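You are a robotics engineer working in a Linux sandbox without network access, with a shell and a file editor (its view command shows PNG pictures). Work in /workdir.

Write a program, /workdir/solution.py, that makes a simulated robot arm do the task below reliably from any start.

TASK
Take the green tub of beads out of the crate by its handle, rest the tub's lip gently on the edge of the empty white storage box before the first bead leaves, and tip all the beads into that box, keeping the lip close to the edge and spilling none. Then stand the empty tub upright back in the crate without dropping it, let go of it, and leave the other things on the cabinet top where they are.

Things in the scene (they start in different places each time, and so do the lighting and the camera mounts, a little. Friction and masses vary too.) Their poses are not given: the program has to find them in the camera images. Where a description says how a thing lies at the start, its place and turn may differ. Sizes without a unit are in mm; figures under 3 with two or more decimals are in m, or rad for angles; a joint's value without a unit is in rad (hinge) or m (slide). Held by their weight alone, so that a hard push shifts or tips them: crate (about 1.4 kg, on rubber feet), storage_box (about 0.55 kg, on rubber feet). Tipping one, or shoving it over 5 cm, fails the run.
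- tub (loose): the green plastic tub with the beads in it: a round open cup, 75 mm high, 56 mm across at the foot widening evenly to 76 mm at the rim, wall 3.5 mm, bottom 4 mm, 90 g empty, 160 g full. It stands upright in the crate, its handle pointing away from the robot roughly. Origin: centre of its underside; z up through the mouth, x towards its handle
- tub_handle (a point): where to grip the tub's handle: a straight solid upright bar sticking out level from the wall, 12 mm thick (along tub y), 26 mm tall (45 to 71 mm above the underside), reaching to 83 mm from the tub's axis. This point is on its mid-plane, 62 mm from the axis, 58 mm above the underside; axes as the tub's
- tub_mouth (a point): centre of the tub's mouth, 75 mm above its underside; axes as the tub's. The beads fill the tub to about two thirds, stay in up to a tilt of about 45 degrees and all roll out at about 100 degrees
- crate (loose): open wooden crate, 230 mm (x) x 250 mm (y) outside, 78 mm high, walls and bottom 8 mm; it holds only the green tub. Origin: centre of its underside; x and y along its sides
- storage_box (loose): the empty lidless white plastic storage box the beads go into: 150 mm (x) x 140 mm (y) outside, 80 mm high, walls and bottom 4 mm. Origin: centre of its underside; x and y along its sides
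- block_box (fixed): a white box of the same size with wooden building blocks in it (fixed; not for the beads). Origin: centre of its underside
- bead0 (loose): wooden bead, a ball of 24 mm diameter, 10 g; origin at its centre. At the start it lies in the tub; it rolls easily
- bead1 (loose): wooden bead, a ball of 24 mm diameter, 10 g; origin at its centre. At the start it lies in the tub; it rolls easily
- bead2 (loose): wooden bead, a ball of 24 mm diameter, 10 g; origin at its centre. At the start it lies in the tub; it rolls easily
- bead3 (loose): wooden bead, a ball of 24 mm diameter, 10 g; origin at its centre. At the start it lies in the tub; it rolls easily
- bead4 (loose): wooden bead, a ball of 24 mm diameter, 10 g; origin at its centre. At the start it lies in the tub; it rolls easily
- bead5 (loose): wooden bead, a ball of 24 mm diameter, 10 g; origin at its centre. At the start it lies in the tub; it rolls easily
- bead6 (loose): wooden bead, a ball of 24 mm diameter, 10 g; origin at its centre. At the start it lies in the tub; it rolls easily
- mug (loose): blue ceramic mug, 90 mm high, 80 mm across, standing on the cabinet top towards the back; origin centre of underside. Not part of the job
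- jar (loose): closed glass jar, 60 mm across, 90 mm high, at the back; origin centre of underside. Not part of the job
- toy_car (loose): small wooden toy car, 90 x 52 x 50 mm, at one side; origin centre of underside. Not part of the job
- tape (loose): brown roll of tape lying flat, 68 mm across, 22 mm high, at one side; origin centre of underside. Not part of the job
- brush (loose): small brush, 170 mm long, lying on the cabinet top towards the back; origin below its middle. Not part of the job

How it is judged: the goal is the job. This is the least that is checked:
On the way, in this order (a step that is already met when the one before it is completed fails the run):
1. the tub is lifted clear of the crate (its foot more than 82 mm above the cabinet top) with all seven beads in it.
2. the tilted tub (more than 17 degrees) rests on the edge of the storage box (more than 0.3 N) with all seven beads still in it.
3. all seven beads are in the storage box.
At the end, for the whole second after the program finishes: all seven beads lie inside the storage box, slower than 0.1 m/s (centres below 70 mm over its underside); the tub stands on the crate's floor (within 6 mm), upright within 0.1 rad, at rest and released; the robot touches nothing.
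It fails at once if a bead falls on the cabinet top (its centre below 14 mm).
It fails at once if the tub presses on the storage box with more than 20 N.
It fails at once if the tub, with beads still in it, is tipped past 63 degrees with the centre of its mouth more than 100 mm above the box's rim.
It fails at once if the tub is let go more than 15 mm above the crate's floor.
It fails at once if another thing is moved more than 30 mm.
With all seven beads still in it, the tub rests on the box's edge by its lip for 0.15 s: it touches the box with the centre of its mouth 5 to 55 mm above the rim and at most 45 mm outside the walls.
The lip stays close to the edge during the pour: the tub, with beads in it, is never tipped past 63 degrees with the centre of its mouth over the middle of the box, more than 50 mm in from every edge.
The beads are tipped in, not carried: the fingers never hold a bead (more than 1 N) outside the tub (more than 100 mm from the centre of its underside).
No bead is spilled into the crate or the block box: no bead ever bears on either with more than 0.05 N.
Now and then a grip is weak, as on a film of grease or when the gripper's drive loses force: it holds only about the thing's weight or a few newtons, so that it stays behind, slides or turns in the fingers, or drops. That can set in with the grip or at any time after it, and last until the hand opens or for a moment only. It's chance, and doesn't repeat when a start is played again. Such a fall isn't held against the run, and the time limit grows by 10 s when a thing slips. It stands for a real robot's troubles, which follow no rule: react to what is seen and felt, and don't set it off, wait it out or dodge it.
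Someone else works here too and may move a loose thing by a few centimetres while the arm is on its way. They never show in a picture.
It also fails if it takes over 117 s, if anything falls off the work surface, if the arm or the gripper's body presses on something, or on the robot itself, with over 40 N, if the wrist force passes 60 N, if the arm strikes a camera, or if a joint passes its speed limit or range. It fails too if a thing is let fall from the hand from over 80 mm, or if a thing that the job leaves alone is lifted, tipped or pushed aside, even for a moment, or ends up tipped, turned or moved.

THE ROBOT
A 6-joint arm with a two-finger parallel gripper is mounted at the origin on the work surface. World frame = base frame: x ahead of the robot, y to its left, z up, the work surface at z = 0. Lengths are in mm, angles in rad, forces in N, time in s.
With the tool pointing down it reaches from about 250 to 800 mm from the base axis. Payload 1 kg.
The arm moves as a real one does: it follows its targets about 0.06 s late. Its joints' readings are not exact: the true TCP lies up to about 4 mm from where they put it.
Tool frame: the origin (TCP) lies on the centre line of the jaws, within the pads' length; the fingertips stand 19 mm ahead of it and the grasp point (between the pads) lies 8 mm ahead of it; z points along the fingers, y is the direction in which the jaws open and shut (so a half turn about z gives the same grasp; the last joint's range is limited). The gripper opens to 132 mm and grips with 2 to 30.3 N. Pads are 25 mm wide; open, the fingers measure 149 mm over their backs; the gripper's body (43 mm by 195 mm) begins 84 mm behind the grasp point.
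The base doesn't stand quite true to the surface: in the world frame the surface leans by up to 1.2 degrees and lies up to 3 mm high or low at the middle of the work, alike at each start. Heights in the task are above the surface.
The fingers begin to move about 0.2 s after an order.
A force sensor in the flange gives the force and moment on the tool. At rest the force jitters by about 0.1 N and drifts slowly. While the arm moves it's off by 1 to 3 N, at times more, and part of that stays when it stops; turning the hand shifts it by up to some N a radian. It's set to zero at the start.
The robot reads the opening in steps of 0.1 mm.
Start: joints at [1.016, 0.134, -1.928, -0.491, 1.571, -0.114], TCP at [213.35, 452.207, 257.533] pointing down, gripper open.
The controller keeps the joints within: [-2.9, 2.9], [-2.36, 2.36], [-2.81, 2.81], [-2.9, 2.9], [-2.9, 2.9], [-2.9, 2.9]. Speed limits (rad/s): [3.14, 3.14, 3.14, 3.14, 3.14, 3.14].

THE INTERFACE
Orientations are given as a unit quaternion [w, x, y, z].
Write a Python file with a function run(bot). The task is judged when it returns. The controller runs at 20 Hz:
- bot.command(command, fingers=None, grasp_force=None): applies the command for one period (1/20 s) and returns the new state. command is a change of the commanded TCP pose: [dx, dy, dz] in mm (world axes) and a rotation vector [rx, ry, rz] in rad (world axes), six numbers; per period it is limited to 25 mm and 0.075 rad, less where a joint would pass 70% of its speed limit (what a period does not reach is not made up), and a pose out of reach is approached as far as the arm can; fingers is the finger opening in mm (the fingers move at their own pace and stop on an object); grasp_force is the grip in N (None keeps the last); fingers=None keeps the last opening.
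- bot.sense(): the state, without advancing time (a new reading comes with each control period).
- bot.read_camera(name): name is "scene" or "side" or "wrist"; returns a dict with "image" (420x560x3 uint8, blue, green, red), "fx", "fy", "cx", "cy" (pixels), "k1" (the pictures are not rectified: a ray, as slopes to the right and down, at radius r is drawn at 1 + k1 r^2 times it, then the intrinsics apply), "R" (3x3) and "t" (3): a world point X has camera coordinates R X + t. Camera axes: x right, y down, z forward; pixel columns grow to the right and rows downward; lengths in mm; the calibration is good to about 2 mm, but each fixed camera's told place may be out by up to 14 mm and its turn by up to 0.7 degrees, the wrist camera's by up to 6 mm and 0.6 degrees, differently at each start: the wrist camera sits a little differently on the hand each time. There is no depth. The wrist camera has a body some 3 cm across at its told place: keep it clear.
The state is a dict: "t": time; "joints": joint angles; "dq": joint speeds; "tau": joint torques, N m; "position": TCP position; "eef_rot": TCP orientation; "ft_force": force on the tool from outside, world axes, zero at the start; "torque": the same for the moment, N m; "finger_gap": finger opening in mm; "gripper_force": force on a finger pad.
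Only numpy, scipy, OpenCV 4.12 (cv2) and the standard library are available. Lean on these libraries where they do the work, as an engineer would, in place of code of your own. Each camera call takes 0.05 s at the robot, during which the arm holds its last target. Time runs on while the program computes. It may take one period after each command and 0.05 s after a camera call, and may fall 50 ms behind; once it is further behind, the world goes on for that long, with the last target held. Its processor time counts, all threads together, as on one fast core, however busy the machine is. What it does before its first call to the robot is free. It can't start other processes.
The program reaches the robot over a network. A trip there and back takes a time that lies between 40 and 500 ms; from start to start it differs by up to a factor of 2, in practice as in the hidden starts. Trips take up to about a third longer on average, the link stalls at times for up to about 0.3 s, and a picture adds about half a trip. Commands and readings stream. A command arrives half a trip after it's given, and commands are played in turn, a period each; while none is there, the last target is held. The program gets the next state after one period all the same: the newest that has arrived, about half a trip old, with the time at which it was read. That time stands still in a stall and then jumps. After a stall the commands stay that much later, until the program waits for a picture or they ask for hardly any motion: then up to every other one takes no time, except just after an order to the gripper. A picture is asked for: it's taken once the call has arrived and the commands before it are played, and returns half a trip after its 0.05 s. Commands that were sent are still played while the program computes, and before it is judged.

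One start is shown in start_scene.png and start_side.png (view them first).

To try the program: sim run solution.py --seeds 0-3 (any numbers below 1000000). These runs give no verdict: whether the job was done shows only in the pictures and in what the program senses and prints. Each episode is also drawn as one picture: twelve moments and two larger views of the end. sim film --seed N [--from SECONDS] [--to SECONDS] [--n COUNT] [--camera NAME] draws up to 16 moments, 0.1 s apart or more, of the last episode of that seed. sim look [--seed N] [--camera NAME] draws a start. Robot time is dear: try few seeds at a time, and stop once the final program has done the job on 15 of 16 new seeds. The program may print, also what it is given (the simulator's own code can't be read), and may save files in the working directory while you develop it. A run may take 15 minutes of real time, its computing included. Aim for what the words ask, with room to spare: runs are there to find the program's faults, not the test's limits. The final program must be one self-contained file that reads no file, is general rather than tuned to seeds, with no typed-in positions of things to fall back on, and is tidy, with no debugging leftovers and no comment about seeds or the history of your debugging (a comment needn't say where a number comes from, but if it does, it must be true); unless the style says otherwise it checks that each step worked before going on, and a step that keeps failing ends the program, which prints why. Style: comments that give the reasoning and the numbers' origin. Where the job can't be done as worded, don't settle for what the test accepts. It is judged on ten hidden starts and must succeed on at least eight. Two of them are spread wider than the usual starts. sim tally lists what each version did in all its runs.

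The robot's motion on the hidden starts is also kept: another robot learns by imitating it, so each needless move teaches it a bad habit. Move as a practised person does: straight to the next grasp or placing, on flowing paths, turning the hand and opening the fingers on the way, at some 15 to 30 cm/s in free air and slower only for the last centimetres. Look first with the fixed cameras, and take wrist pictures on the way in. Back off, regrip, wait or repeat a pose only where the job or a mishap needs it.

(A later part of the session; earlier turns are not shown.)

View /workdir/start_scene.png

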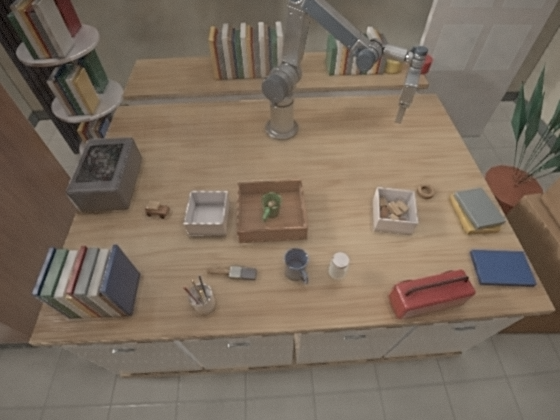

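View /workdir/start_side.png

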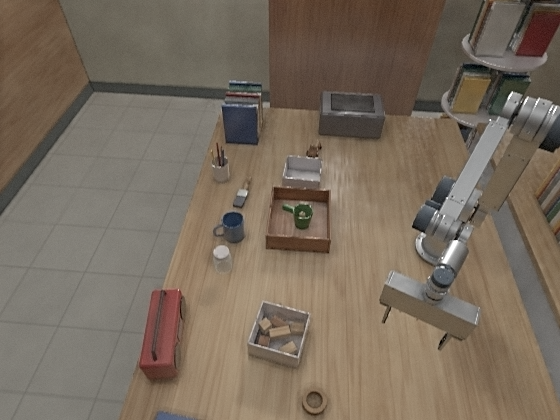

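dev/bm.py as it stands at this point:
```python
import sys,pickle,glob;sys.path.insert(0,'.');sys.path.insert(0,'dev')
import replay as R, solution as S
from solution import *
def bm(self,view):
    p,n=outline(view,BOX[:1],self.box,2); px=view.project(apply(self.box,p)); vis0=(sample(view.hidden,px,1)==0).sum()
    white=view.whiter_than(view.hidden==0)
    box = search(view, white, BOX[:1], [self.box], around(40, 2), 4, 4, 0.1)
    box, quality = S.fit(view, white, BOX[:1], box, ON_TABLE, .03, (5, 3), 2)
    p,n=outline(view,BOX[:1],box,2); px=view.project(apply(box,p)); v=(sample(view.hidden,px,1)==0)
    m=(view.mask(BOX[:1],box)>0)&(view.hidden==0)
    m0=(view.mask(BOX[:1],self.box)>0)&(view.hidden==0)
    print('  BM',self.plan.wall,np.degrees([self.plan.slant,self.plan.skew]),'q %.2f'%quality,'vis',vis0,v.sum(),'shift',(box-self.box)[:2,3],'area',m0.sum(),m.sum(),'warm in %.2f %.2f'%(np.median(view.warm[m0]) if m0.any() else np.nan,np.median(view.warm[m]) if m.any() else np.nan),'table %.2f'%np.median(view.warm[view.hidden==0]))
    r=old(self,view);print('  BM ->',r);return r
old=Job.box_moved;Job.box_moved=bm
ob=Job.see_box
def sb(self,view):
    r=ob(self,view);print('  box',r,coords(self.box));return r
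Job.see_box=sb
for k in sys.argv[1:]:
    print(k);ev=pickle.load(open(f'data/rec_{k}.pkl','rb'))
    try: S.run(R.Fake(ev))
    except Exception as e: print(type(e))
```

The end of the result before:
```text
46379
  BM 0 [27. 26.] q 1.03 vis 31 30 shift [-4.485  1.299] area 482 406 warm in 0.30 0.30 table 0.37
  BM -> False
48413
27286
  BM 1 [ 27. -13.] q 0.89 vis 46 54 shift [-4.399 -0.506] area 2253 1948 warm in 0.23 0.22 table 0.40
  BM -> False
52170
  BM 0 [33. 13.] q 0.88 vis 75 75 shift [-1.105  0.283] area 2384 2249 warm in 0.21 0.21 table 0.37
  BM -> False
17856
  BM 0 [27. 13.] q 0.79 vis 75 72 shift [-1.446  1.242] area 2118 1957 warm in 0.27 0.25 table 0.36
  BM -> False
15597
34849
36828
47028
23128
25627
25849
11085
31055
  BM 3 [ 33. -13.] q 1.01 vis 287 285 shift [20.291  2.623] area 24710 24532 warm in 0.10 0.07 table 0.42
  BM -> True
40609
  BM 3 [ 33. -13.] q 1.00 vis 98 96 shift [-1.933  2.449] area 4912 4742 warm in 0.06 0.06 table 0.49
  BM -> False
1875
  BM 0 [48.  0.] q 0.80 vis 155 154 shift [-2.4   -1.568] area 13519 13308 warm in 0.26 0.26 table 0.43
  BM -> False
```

```bash
cd /workdir && python3 dev/bm.py 48413 15597; cat dev/injD.py | sed -n 10,30p
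```

```text
48413
  box True [ 582.138 -265.974    4.264   -0.023    0.016   -0.011]
  box True [ 579.929 -269.742    4.148   -0.03     0.001   -0.023]
 13.6 s  the edge was not felt: looking again
  box True [ 580.128 -269.759    4.085   -0.027    0.005   -0.022]
 16.2 s  the edge was not felt: looking again
  box False [ 580.128 -269.759    4.085   -0.027    0.005   -0.022]
Stopped: the edge of the storage box is not found
15597
  box True [ 511.412 -327.959    4.94     0.008    0.007   -0.02 ]
 10.0 s  the grip has gone weak
 11.4 s  the grip is sound again
  box True [ 502.669 -325.82     4.811    0.02     0.009   -0.019]
 12.9 s  the grip has gone weak
 14.6 s  setting the tub down in the crate
  box True [ 498.631 -327.342    4.661    0.011    0.009   -0.023]
 37.2 s  the grip has gone weak
 38.6 s  setting the tub down in the crate
 53.1 s  done: the tub stands empty in the crate
    def read_camera(s,n): r=s.b.read_camera(n);s.ev.append(('cam',r,n));return r

k=list(S.GRASPS)[1];S.GRASPS={k:S.GRASPS[k]}
sg=S.Job.see_grasp
def g(s,v):
    r=sg(s,v);print(s.plan,round(r,1),S.coords(S.inv(S.HANDLE)@s.grasp@S.pose(z=8)@S.DOWN).round(2));return r
S.Job.see_grasp=g
def run(bot):
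    r=Rec(bot)
    j=None
    try:
        j=S.Job(r);j.do()
    except S.Failure as e: print('Stopped',e)
    except Exception: traceback.print_exc(file=sys.stdout)
    if j:
        a=j.arm;g=S.pose(-70,0,190)@S.DOWN;c=S.coords(j.box);c[3]=0;h=a.here(g)
        a.glide([S.above(h,max(h[2],10)),c],g,speed=400);r.read_camera('wrist')
    c=[e[1] for e in r.ev if e[0]=='cam' and e[2]=='scene'][0]
    k=int(abs(c['t'][0])*1000)%100000
    print('REC',k);pickle.dump(r.ev,open(f'/workdir/data/rec_{k}.pkl','wb'))
```

```bash
cd /workdir && sim run solution.py --seeds 102,104-106 | sed 's/(forces smoothed.*limit)//'
```

```text
seed 102: ran (27.3 s, 0.27 s of it while the program computed)
  peaks : {'wrist_N': 6.48, 'joint_speed': 0.54}; upsets: ['storage_box was moved 26 mm at 8.2 s']
  printed:
     14.4 s  the lip rests on the edge, -1.4 mm from where it was seen
     25.9 s  done: the tub stands empty in the crate
seed 104: ran (29.35 s, 0.27 s of it while the program computed)
  peaks : {'wrist_N': 6.77, 'joint_speed': 0.54}
  printed:
     15.3 s  the lip rests on the edge, -1.3 mm from where it was seen
     27.9 s  done: the tub stands empty in the crate
seed 105: ran (27.83 s, 0.28 s of it while the program computed)
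  peaks : {'wrist_N': 7.25, 'joint_speed': 0.54}; upsets: ['storage_box was moved 29 mm at 9.0 s']
  printed:
     14.2 s  the lip rests on the edge, +3.8 mm from where it was seen
     26.4 s  done: the tub stands empty in the crate
seed 106: ran (32.72 s, 0.34 s of it while the program computed)
  peaks : {'wrist_N': 7.2, 'joint_speed': 0.54}
  printed:
     18.3 s  the lip rests on the edge, -5.4 mm from where it was seen
     31.3 s  done: the tub stands empty in the crate
seed 102 drawn, picture: /workdir/pics/film_57_102.png
seed 104 drawn, picture: /workdir/pics/film_57_104.png
seed 105 drawn, picture: /workdir/pics/film_57_105.png
seed 106 drawn, picture: /workdir/pics/film_57_106.png
4 run
```

View /workdir/pics/film_57_106.png

```bash
cd /workdir && sim film --seed 106 --from 17.5 --to 23.5 --n 16 --camera side; sim film --help | head -20
```

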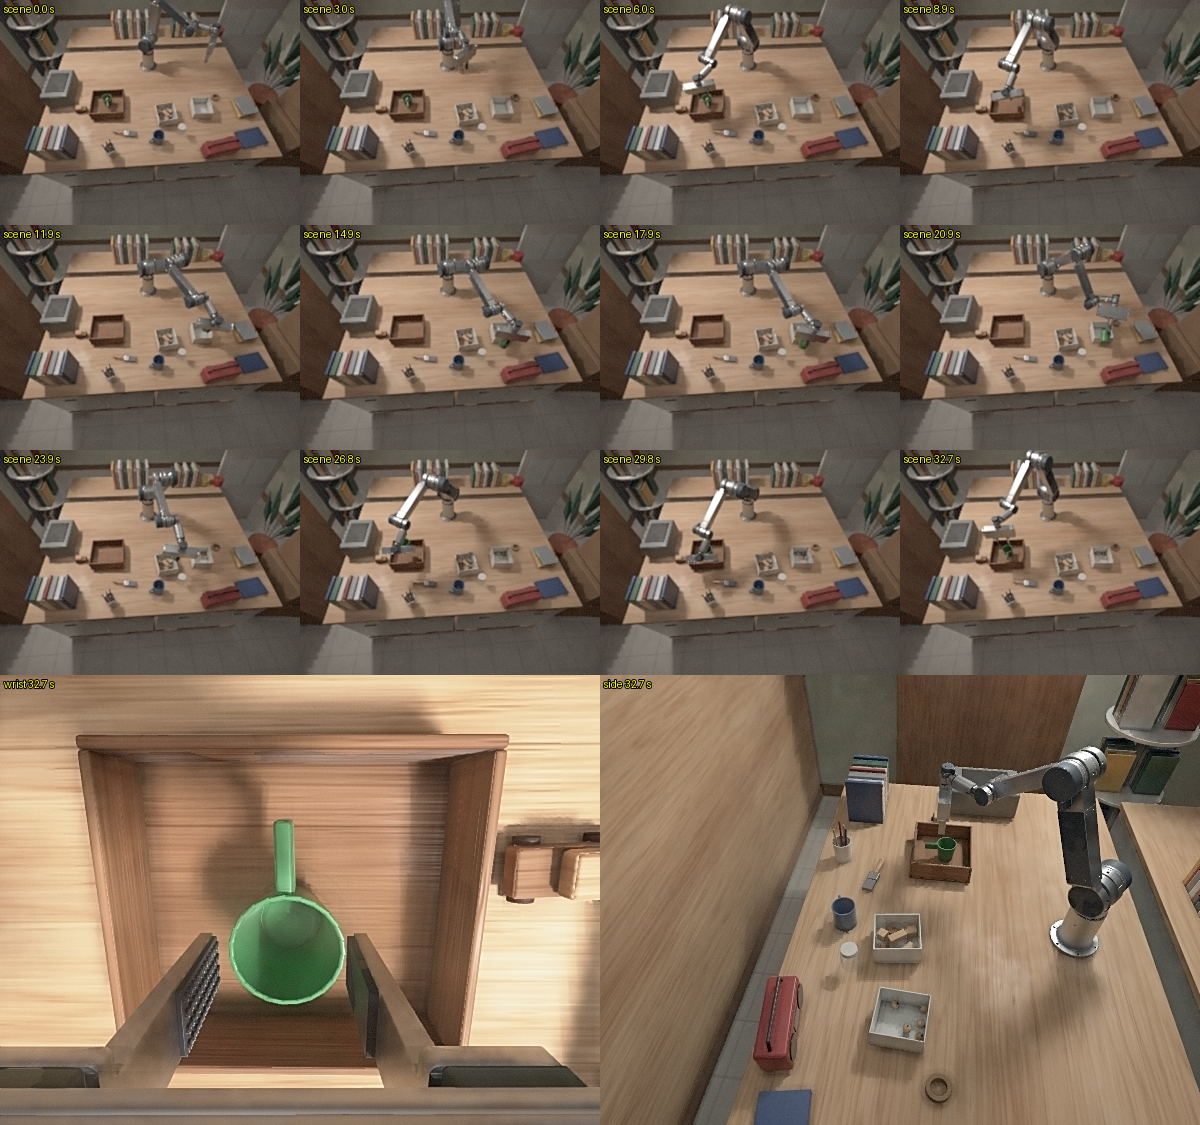

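```text
picture: /workdir/pics/part_3_106.png
usage: sim film [-h] [--seed SEED] [--from START] [--to STOP] [--n N]
                [--camera CAMERA]

options:
  -h, --help       show this help message and exit
  --seed SEED
  --from START
  --to STOP
  --n N
  --camera CAMERA
```

View /workdir/pics/part_3_106.png

```bash
cd /workdir && sim run solution.py --seeds 107-111 | sed 's/(forces smoothed.*limit)//'
```

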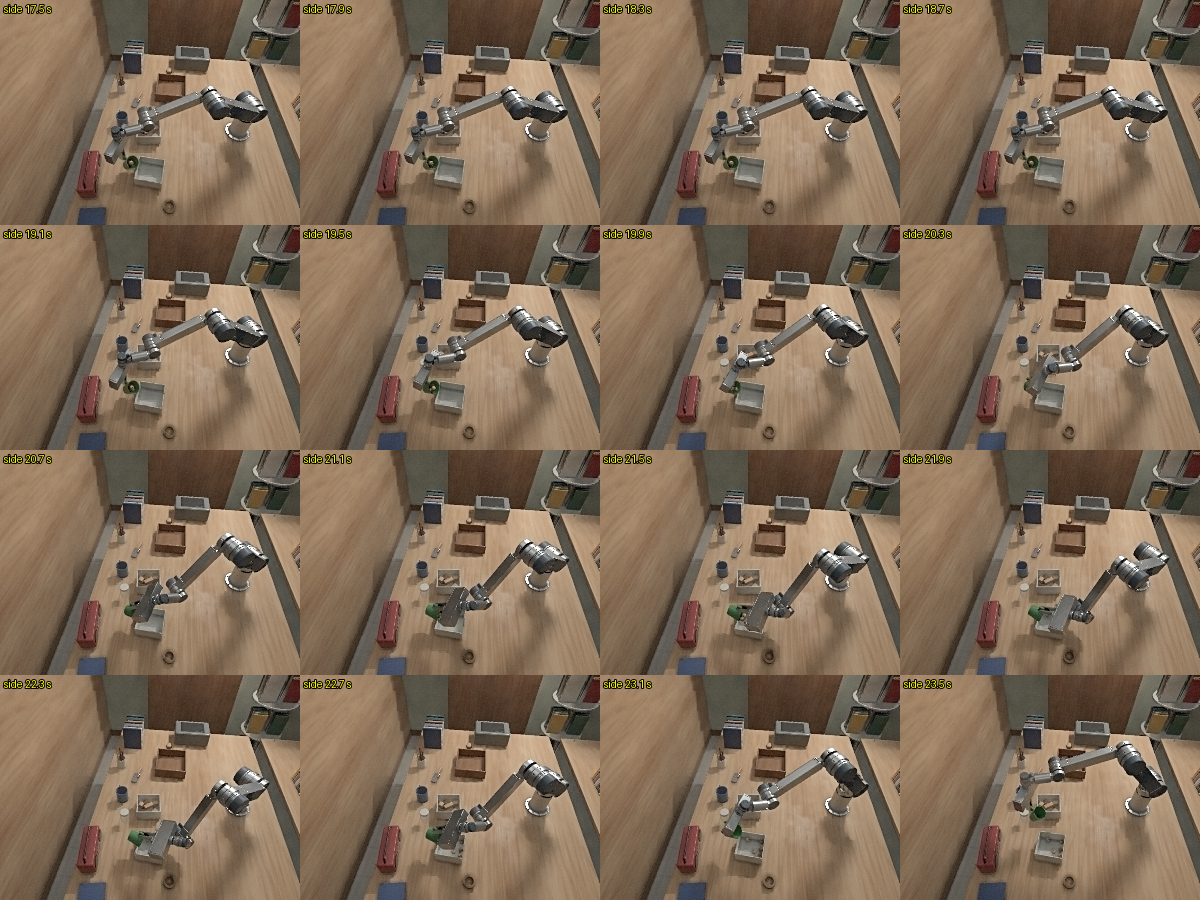

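```text
seed 107: ran (30.48 s, 0.28 s of it while the program computed)
  peaks : {'wrist_N': 7.85, 'joint_speed': 0.51}
  printed:
     16.6 s  the lip rests on the edge, -2.1 mm from where it was seen
     29.0 s  done: the tub stands empty in the crate
seed 108: ran (30.05 s, 0.31 s of it while the program computed)
  peaks : {'wrist_N': 7.46, 'joint_speed': 0.53}; upsets: ['storage_box was moved 27 mm at 10.2 s']
  printed:
     16.4 s  the lip rests on the edge, +3.0 mm from where it was seen
     28.6 s  done: the tub stands empty in the crate
seed 109: ran (30.23 s, 0.26 s of it while the program computed)
  peaks : {'wrist_N': 10.81, 'joint_speed': 0.54}
  printed:
     15.8 s  the lip rests on the edge, +6.5 mm from where it was seen
     28.8 s  done: the tub stands empty in the crate
seed 110: ran (31.04 s, 0.28 s of it while the program computed)
  peaks : {'wrist_N': 6.47, 'joint_speed': 0.54}
  printed:
     16.8 s  the lip rests on the edge, -2.5 mm from where it was seen
     29.6 s  done: the tub stands empty in the crate
seed 111: ran (30.73 s, 0.33 s of it while the program computed)
  peaks : {'wrist_N': 6.81, 'joint_speed': 0.54}
  printed:
     16.4 s  the lip rests on the edge, -1.9 mm from where it was seen
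     29.3 s  done: the tub stands empty in the crate
seed 107 drawn, picture: /workdir/pics/film_62_107.png
seed 108 drawn, picture: /workdir/pics/film_62_108.png
seed 109 drawn, picture: /workdir/pics/film_62_109.png
seed 110 drawn, picture: /workdir/pics/film_62_110.png
seed 111 drawn, picture: /workdir/pics/film_62_111.png
5 run
```

```bash
cd /workdir && sim run solution.py --seeds 112-115 | sed 's/(forces smoothed.*limit)//'
```

```text
seed 112: ran (28.3 s, 0.23 s of it while the program computed)
  peaks : {'wrist_N': 6.89, 'joint_speed': 0.53}
  printed:
     14.4 s  the lip rests on the edge, +0.8 mm from where it was seen
     26.9 s  done: the tub stands empty in the crate
seed 113: ran (27.42 s, 0.26 s of it while the program computed)
  peaks : {'wrist_N': 7.23, 'joint_speed': 0.53}
  printed:
     14.0 s  the lip rests on the edge, -0.1 mm from where it was seen
     26.0 s  done: the tub stands empty in the crate
seed 114: ran (30.6 s, 0.31 s of it while the program computed)
  peaks : {'wrist_N': 5.44, 'joint_speed': 0.54}
  printed:
      9.6 s  the tub has shifted in the fingers
     10.2 s  the grip is sound again
     17.6 s  the lip rests on the edge, -3.9 mm from where it was seen
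     29.2 s  done: the tub stands empty in the crate
seed 115: ran (28.72 s, 0.31 s of it while the program computed)
  peaks : {'wrist_N': 10.52, 'joint_speed': 0.53}
  printed:
     10.5 s  the grip has gone weak
     11.1 s  the grip is sound again
     15.9 s  the lip rests on the edge, +6.1 mm from where it was seen
     27.3 s  done: the tub stands empty in the crate
seed 112 drawn, picture: /workdir/pics/film_66_112.png
seed 113 drawn, picture: /workdir/pics/film_66_113.png
seed 114 drawn, picture: /workdir/pics/film_66_114.png
seed 115 drawn, picture: /workdir/pics/film_66_115.png
4 run
```

```bash
cd /workdir && sim run solution.py --seeds 116-119 | sed 's/(forces smoothed.*limit)//'; sim film --seed 114 --from 6 --to 13 --n 16 --camera wrist
```

```text
seed 116: ran (28.69 s, 0.2 s of it while the program computed)
  peaks : {'wrist_N': 6.12, 'joint_speed': 0.54}
  printed:
     15.3 s  the lip rests on the edge, -1.7 mm from where it was seen
     27.3 s  done: the tub stands empty in the crate
seed 117: ran (27.65 s, 0.23 s of it while the program computed)
  peaks : {'wrist_N': 6.89, 'joint_speed': 0.52}; upsets: ['storage_box was moved 29 mm at 8.5 s']
  printed:
     14.4 s  the lip rests on the edge, -1.1 mm from where it was seen
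     26.2 s  done: the tub stands empty in the crate
seed 118: ran (24.87 s, 0.22 s of it while the program computed)
  peaks : {'wrist_N': 6.48, 'joint_speed': 0.54}; upsets: ['storage_box was moved 15 mm at 7.6 s']
  printed:
     12.0 s  the lip rests on the edge, +2.1 mm from where it was seen
     23.4 s  done: the tub stands empty in the crate
seed 119: ran (27.77 s, 0.18 s of it while the program computed)
  peaks : {'wrist_N': 6.47, 'joint_speed': 0.56}; upsets: ['storage_box was moved 27 mm at 8.8 s']
  printed:
     14.3 s  the lip rests on the edge, -1.0 mm from where it was seen
     26.4 s  done: the tub stands empty in the crate
seed 116 drawn, picture: /workdir/pics/film_70_116.png
seed 117 drawn, picture: /workdir/pics/film_70_117.png
seed 118 drawn, picture: /workdir/pics/film_70_118.png
seed 119 drawn, picture: /workdir/pics/film_70_119.png
4 run
picture: /workdir/pics/part_4_114.png
```

```bash
cd /workdir && python3 - <<'E'
import cv2,glob,numpy as np
for n,seeds in enumerate([range(104,110),range(110,116),[116,117,118,119,102]]):
    ims=[]
    for s in seeds:
        f=sorted(glob.glob(f'pics/film_*_{s}.png'),key=lambda p:int(p.split('_')[1]))[-1]
        m=cv2.imread(f)[675:]
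        w=cv2.resize(m[:,100:500],None,fx=.5,fy=.5); 
        side=cv2.resize(m[110:450,790:1030],None,fx=2.6,fy=2.6,interpolation=cv2.INTER_CUBIC)
        w=cv2.resize(w,None,fx=.7,fy=.7);side[-w.shape[0]:,-w.shape[1]:]=w
        cv2.putText(side,str(s),(5,30),0,1,(0,255,255),2);ims.append(side)
    while len(ims)%3: ims.append(ims[0]*0)
    cv2.imwrite(f'pics/end{n}.png',np.vstack([np.hstack(ims[i:i+3]) for i in range(0,len(ims),3)]))
E
```

View /workdir/pics/part_4_114.png

View /workdir/pics/end0.png

View /workdir/pics/end1.png

View /workdir/pics/end2.png

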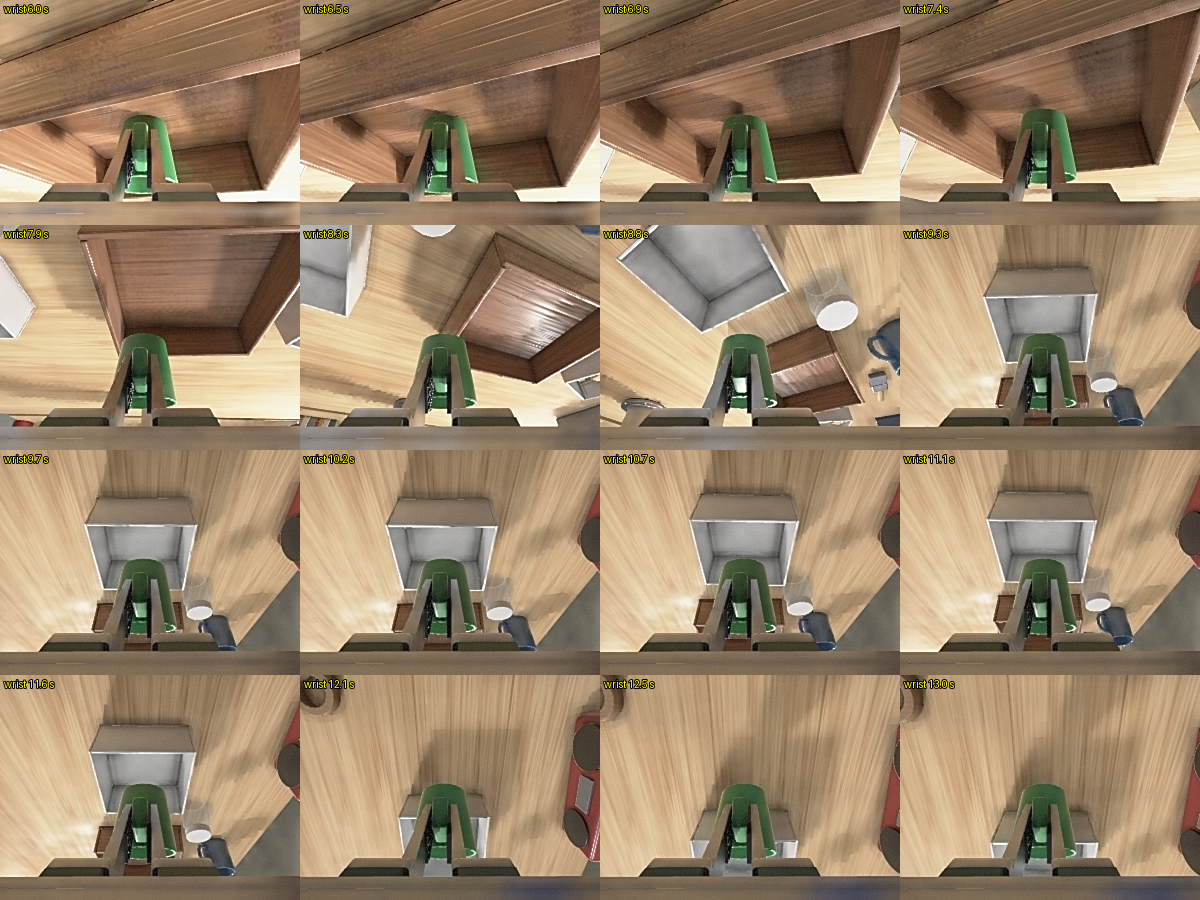

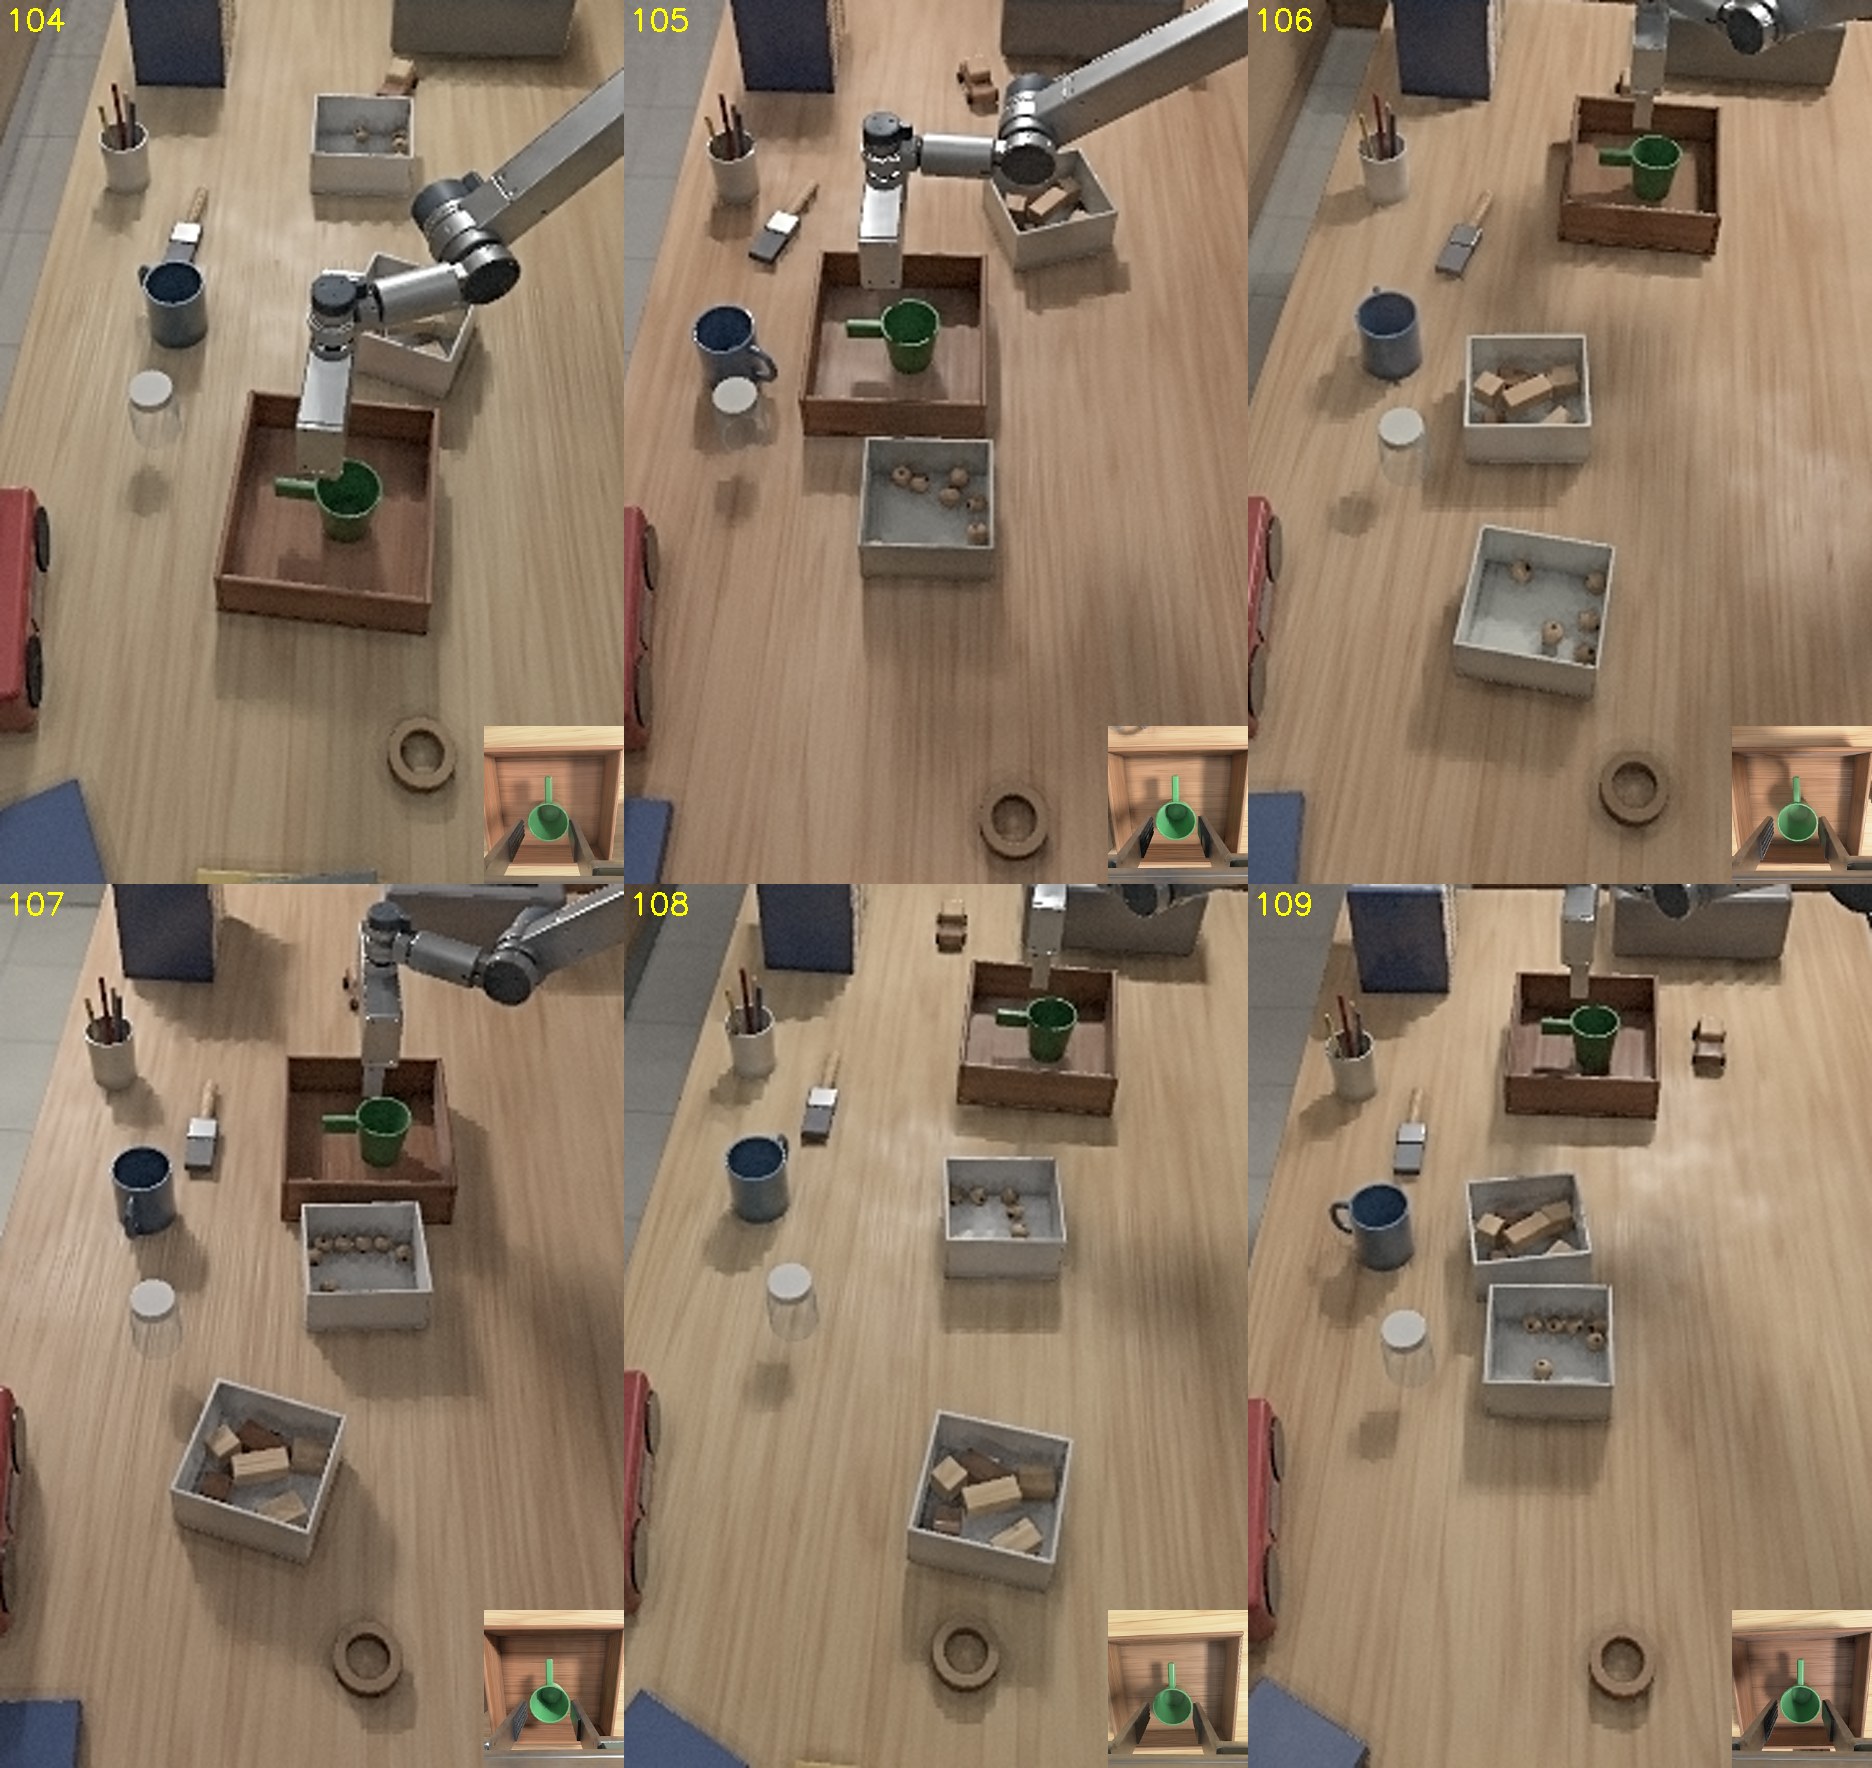

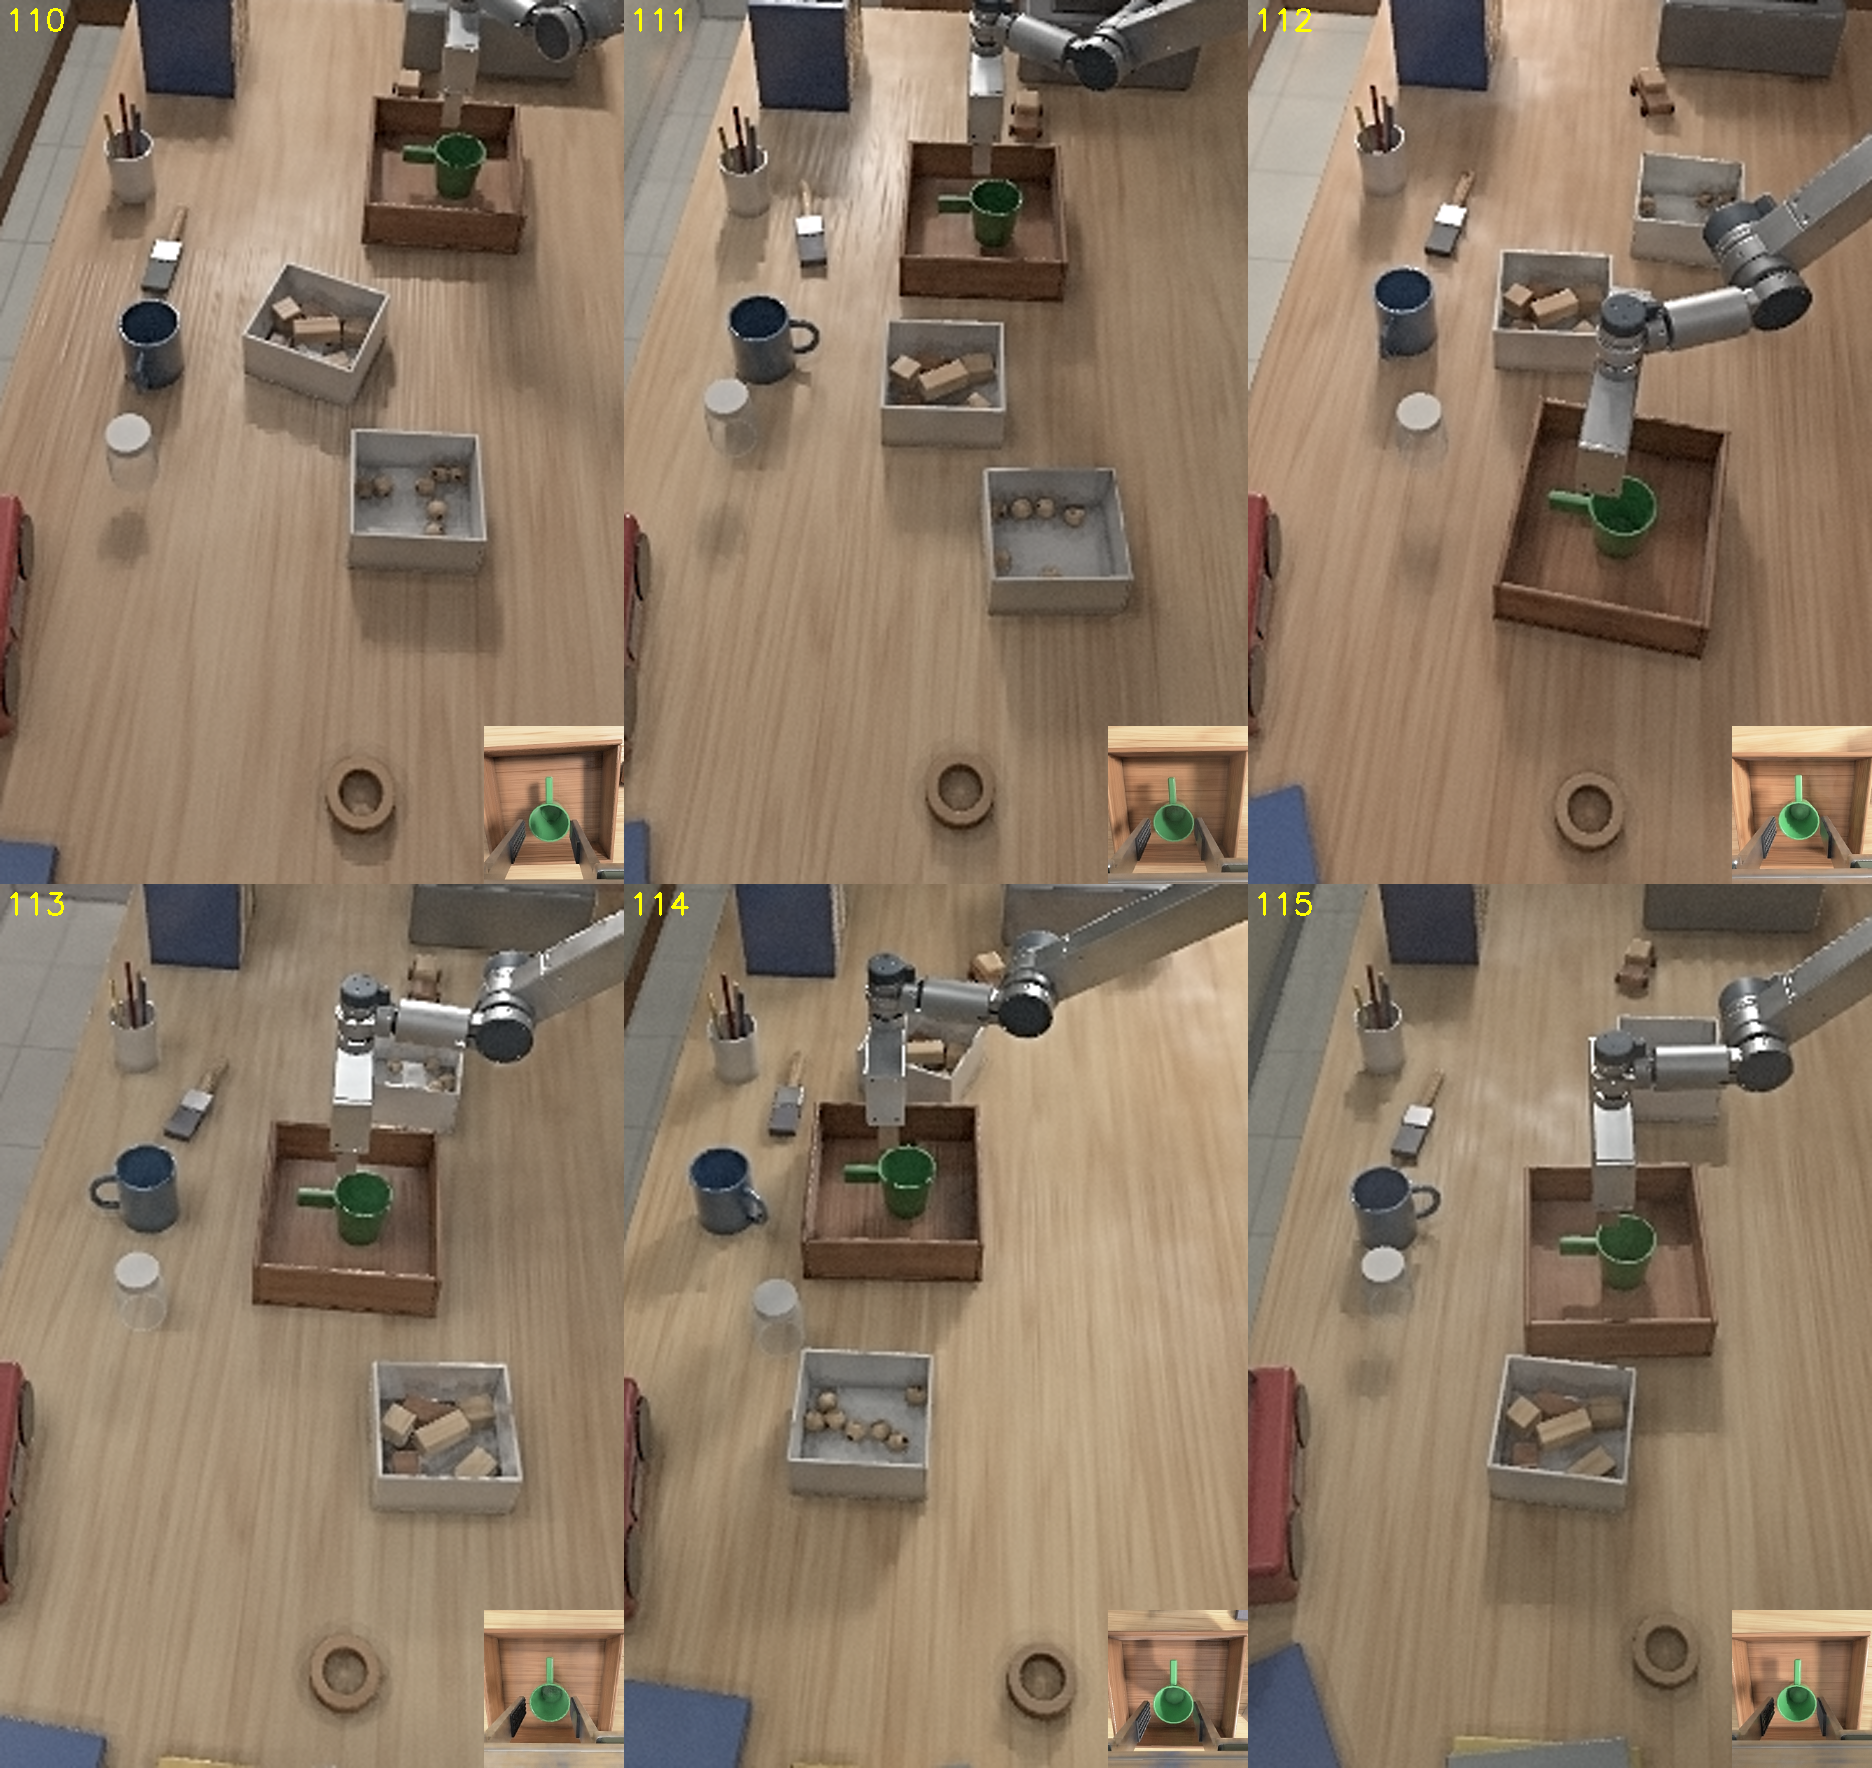

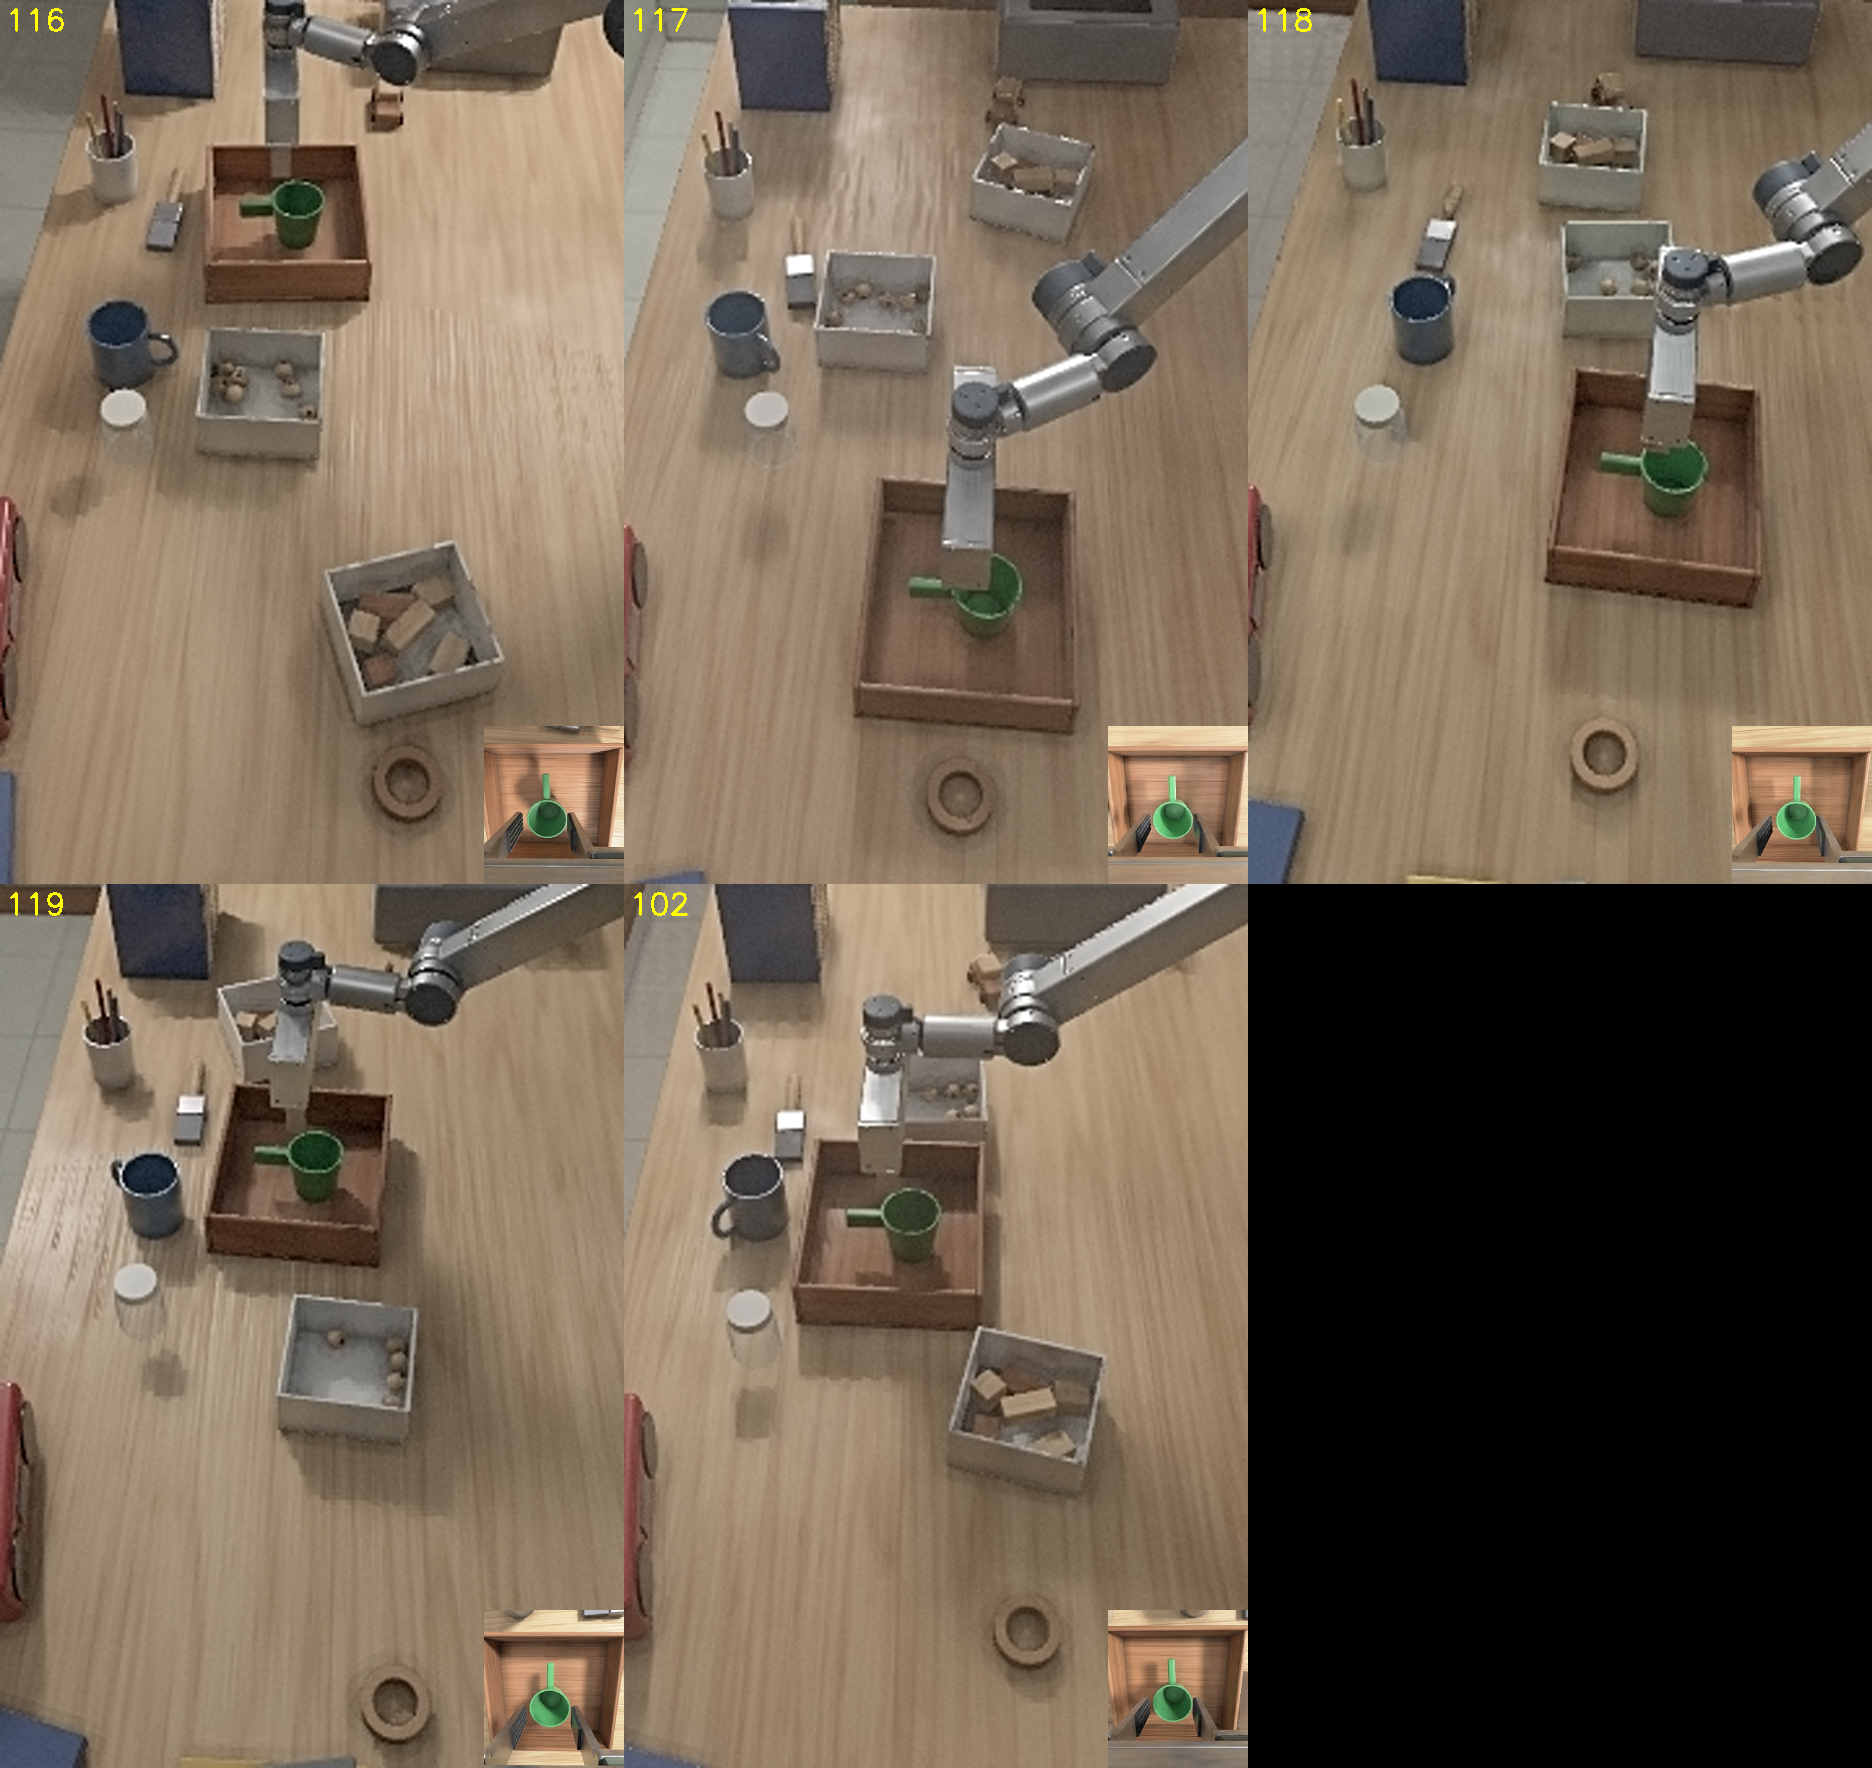

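```bash
cd /workdir && sim tally | tail -4; sim film --seed 115 --from 20.2 --to 28.6 --n 4 --camera scene; python3 -m pyflakes solution.py 2>&1 | head; awk 'length>120' solution.py; grep -niE "seed|debug|open\(" solution.py
```

```text
version 8, dev/injA.py: 2 runs, on seeds 19-20; peak wrist force 9 N, highest fall 62 mm, largest shift of a thing to be left alone 0 mm
version 9, dev/injD.py: 1 runs, on seeds 1; peak wrist force 8 N, highest fall 64 mm, largest shift of a thing to be left alone 0 mm
version 10, solution.py: 4 runs, on seeds 100-103; peak wrist force 7 N, highest fall 66 mm, largest shift of a thing to be left alone 0 mm
version 11, solution.py as it stands: 17 runs, on seeds 102,104-119; peak wrist force 11 N, highest fall 70 mm, largest shift of a thing to be left alone 0 mm
picture: /workdir/pics/part_5_115.png
```

View /workdir/pics/part_5_115.png

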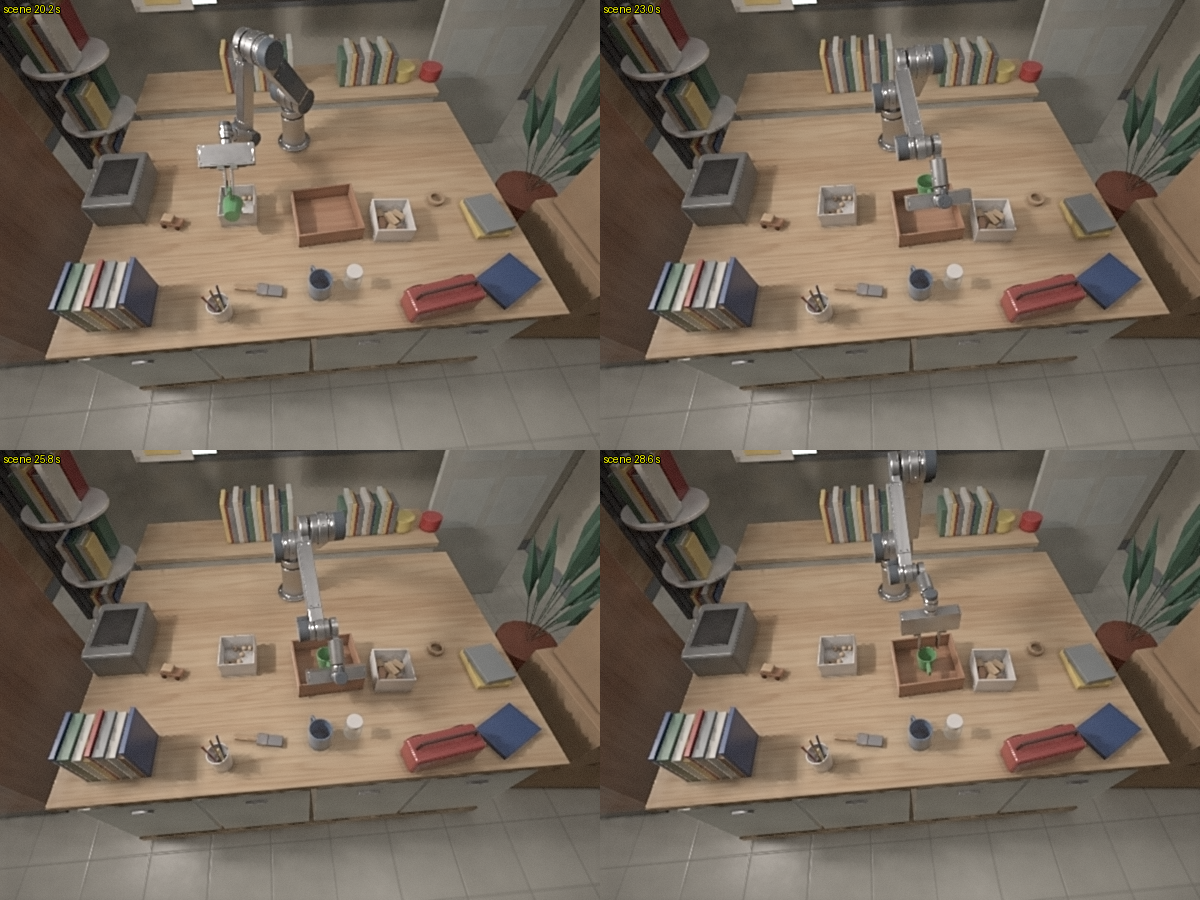

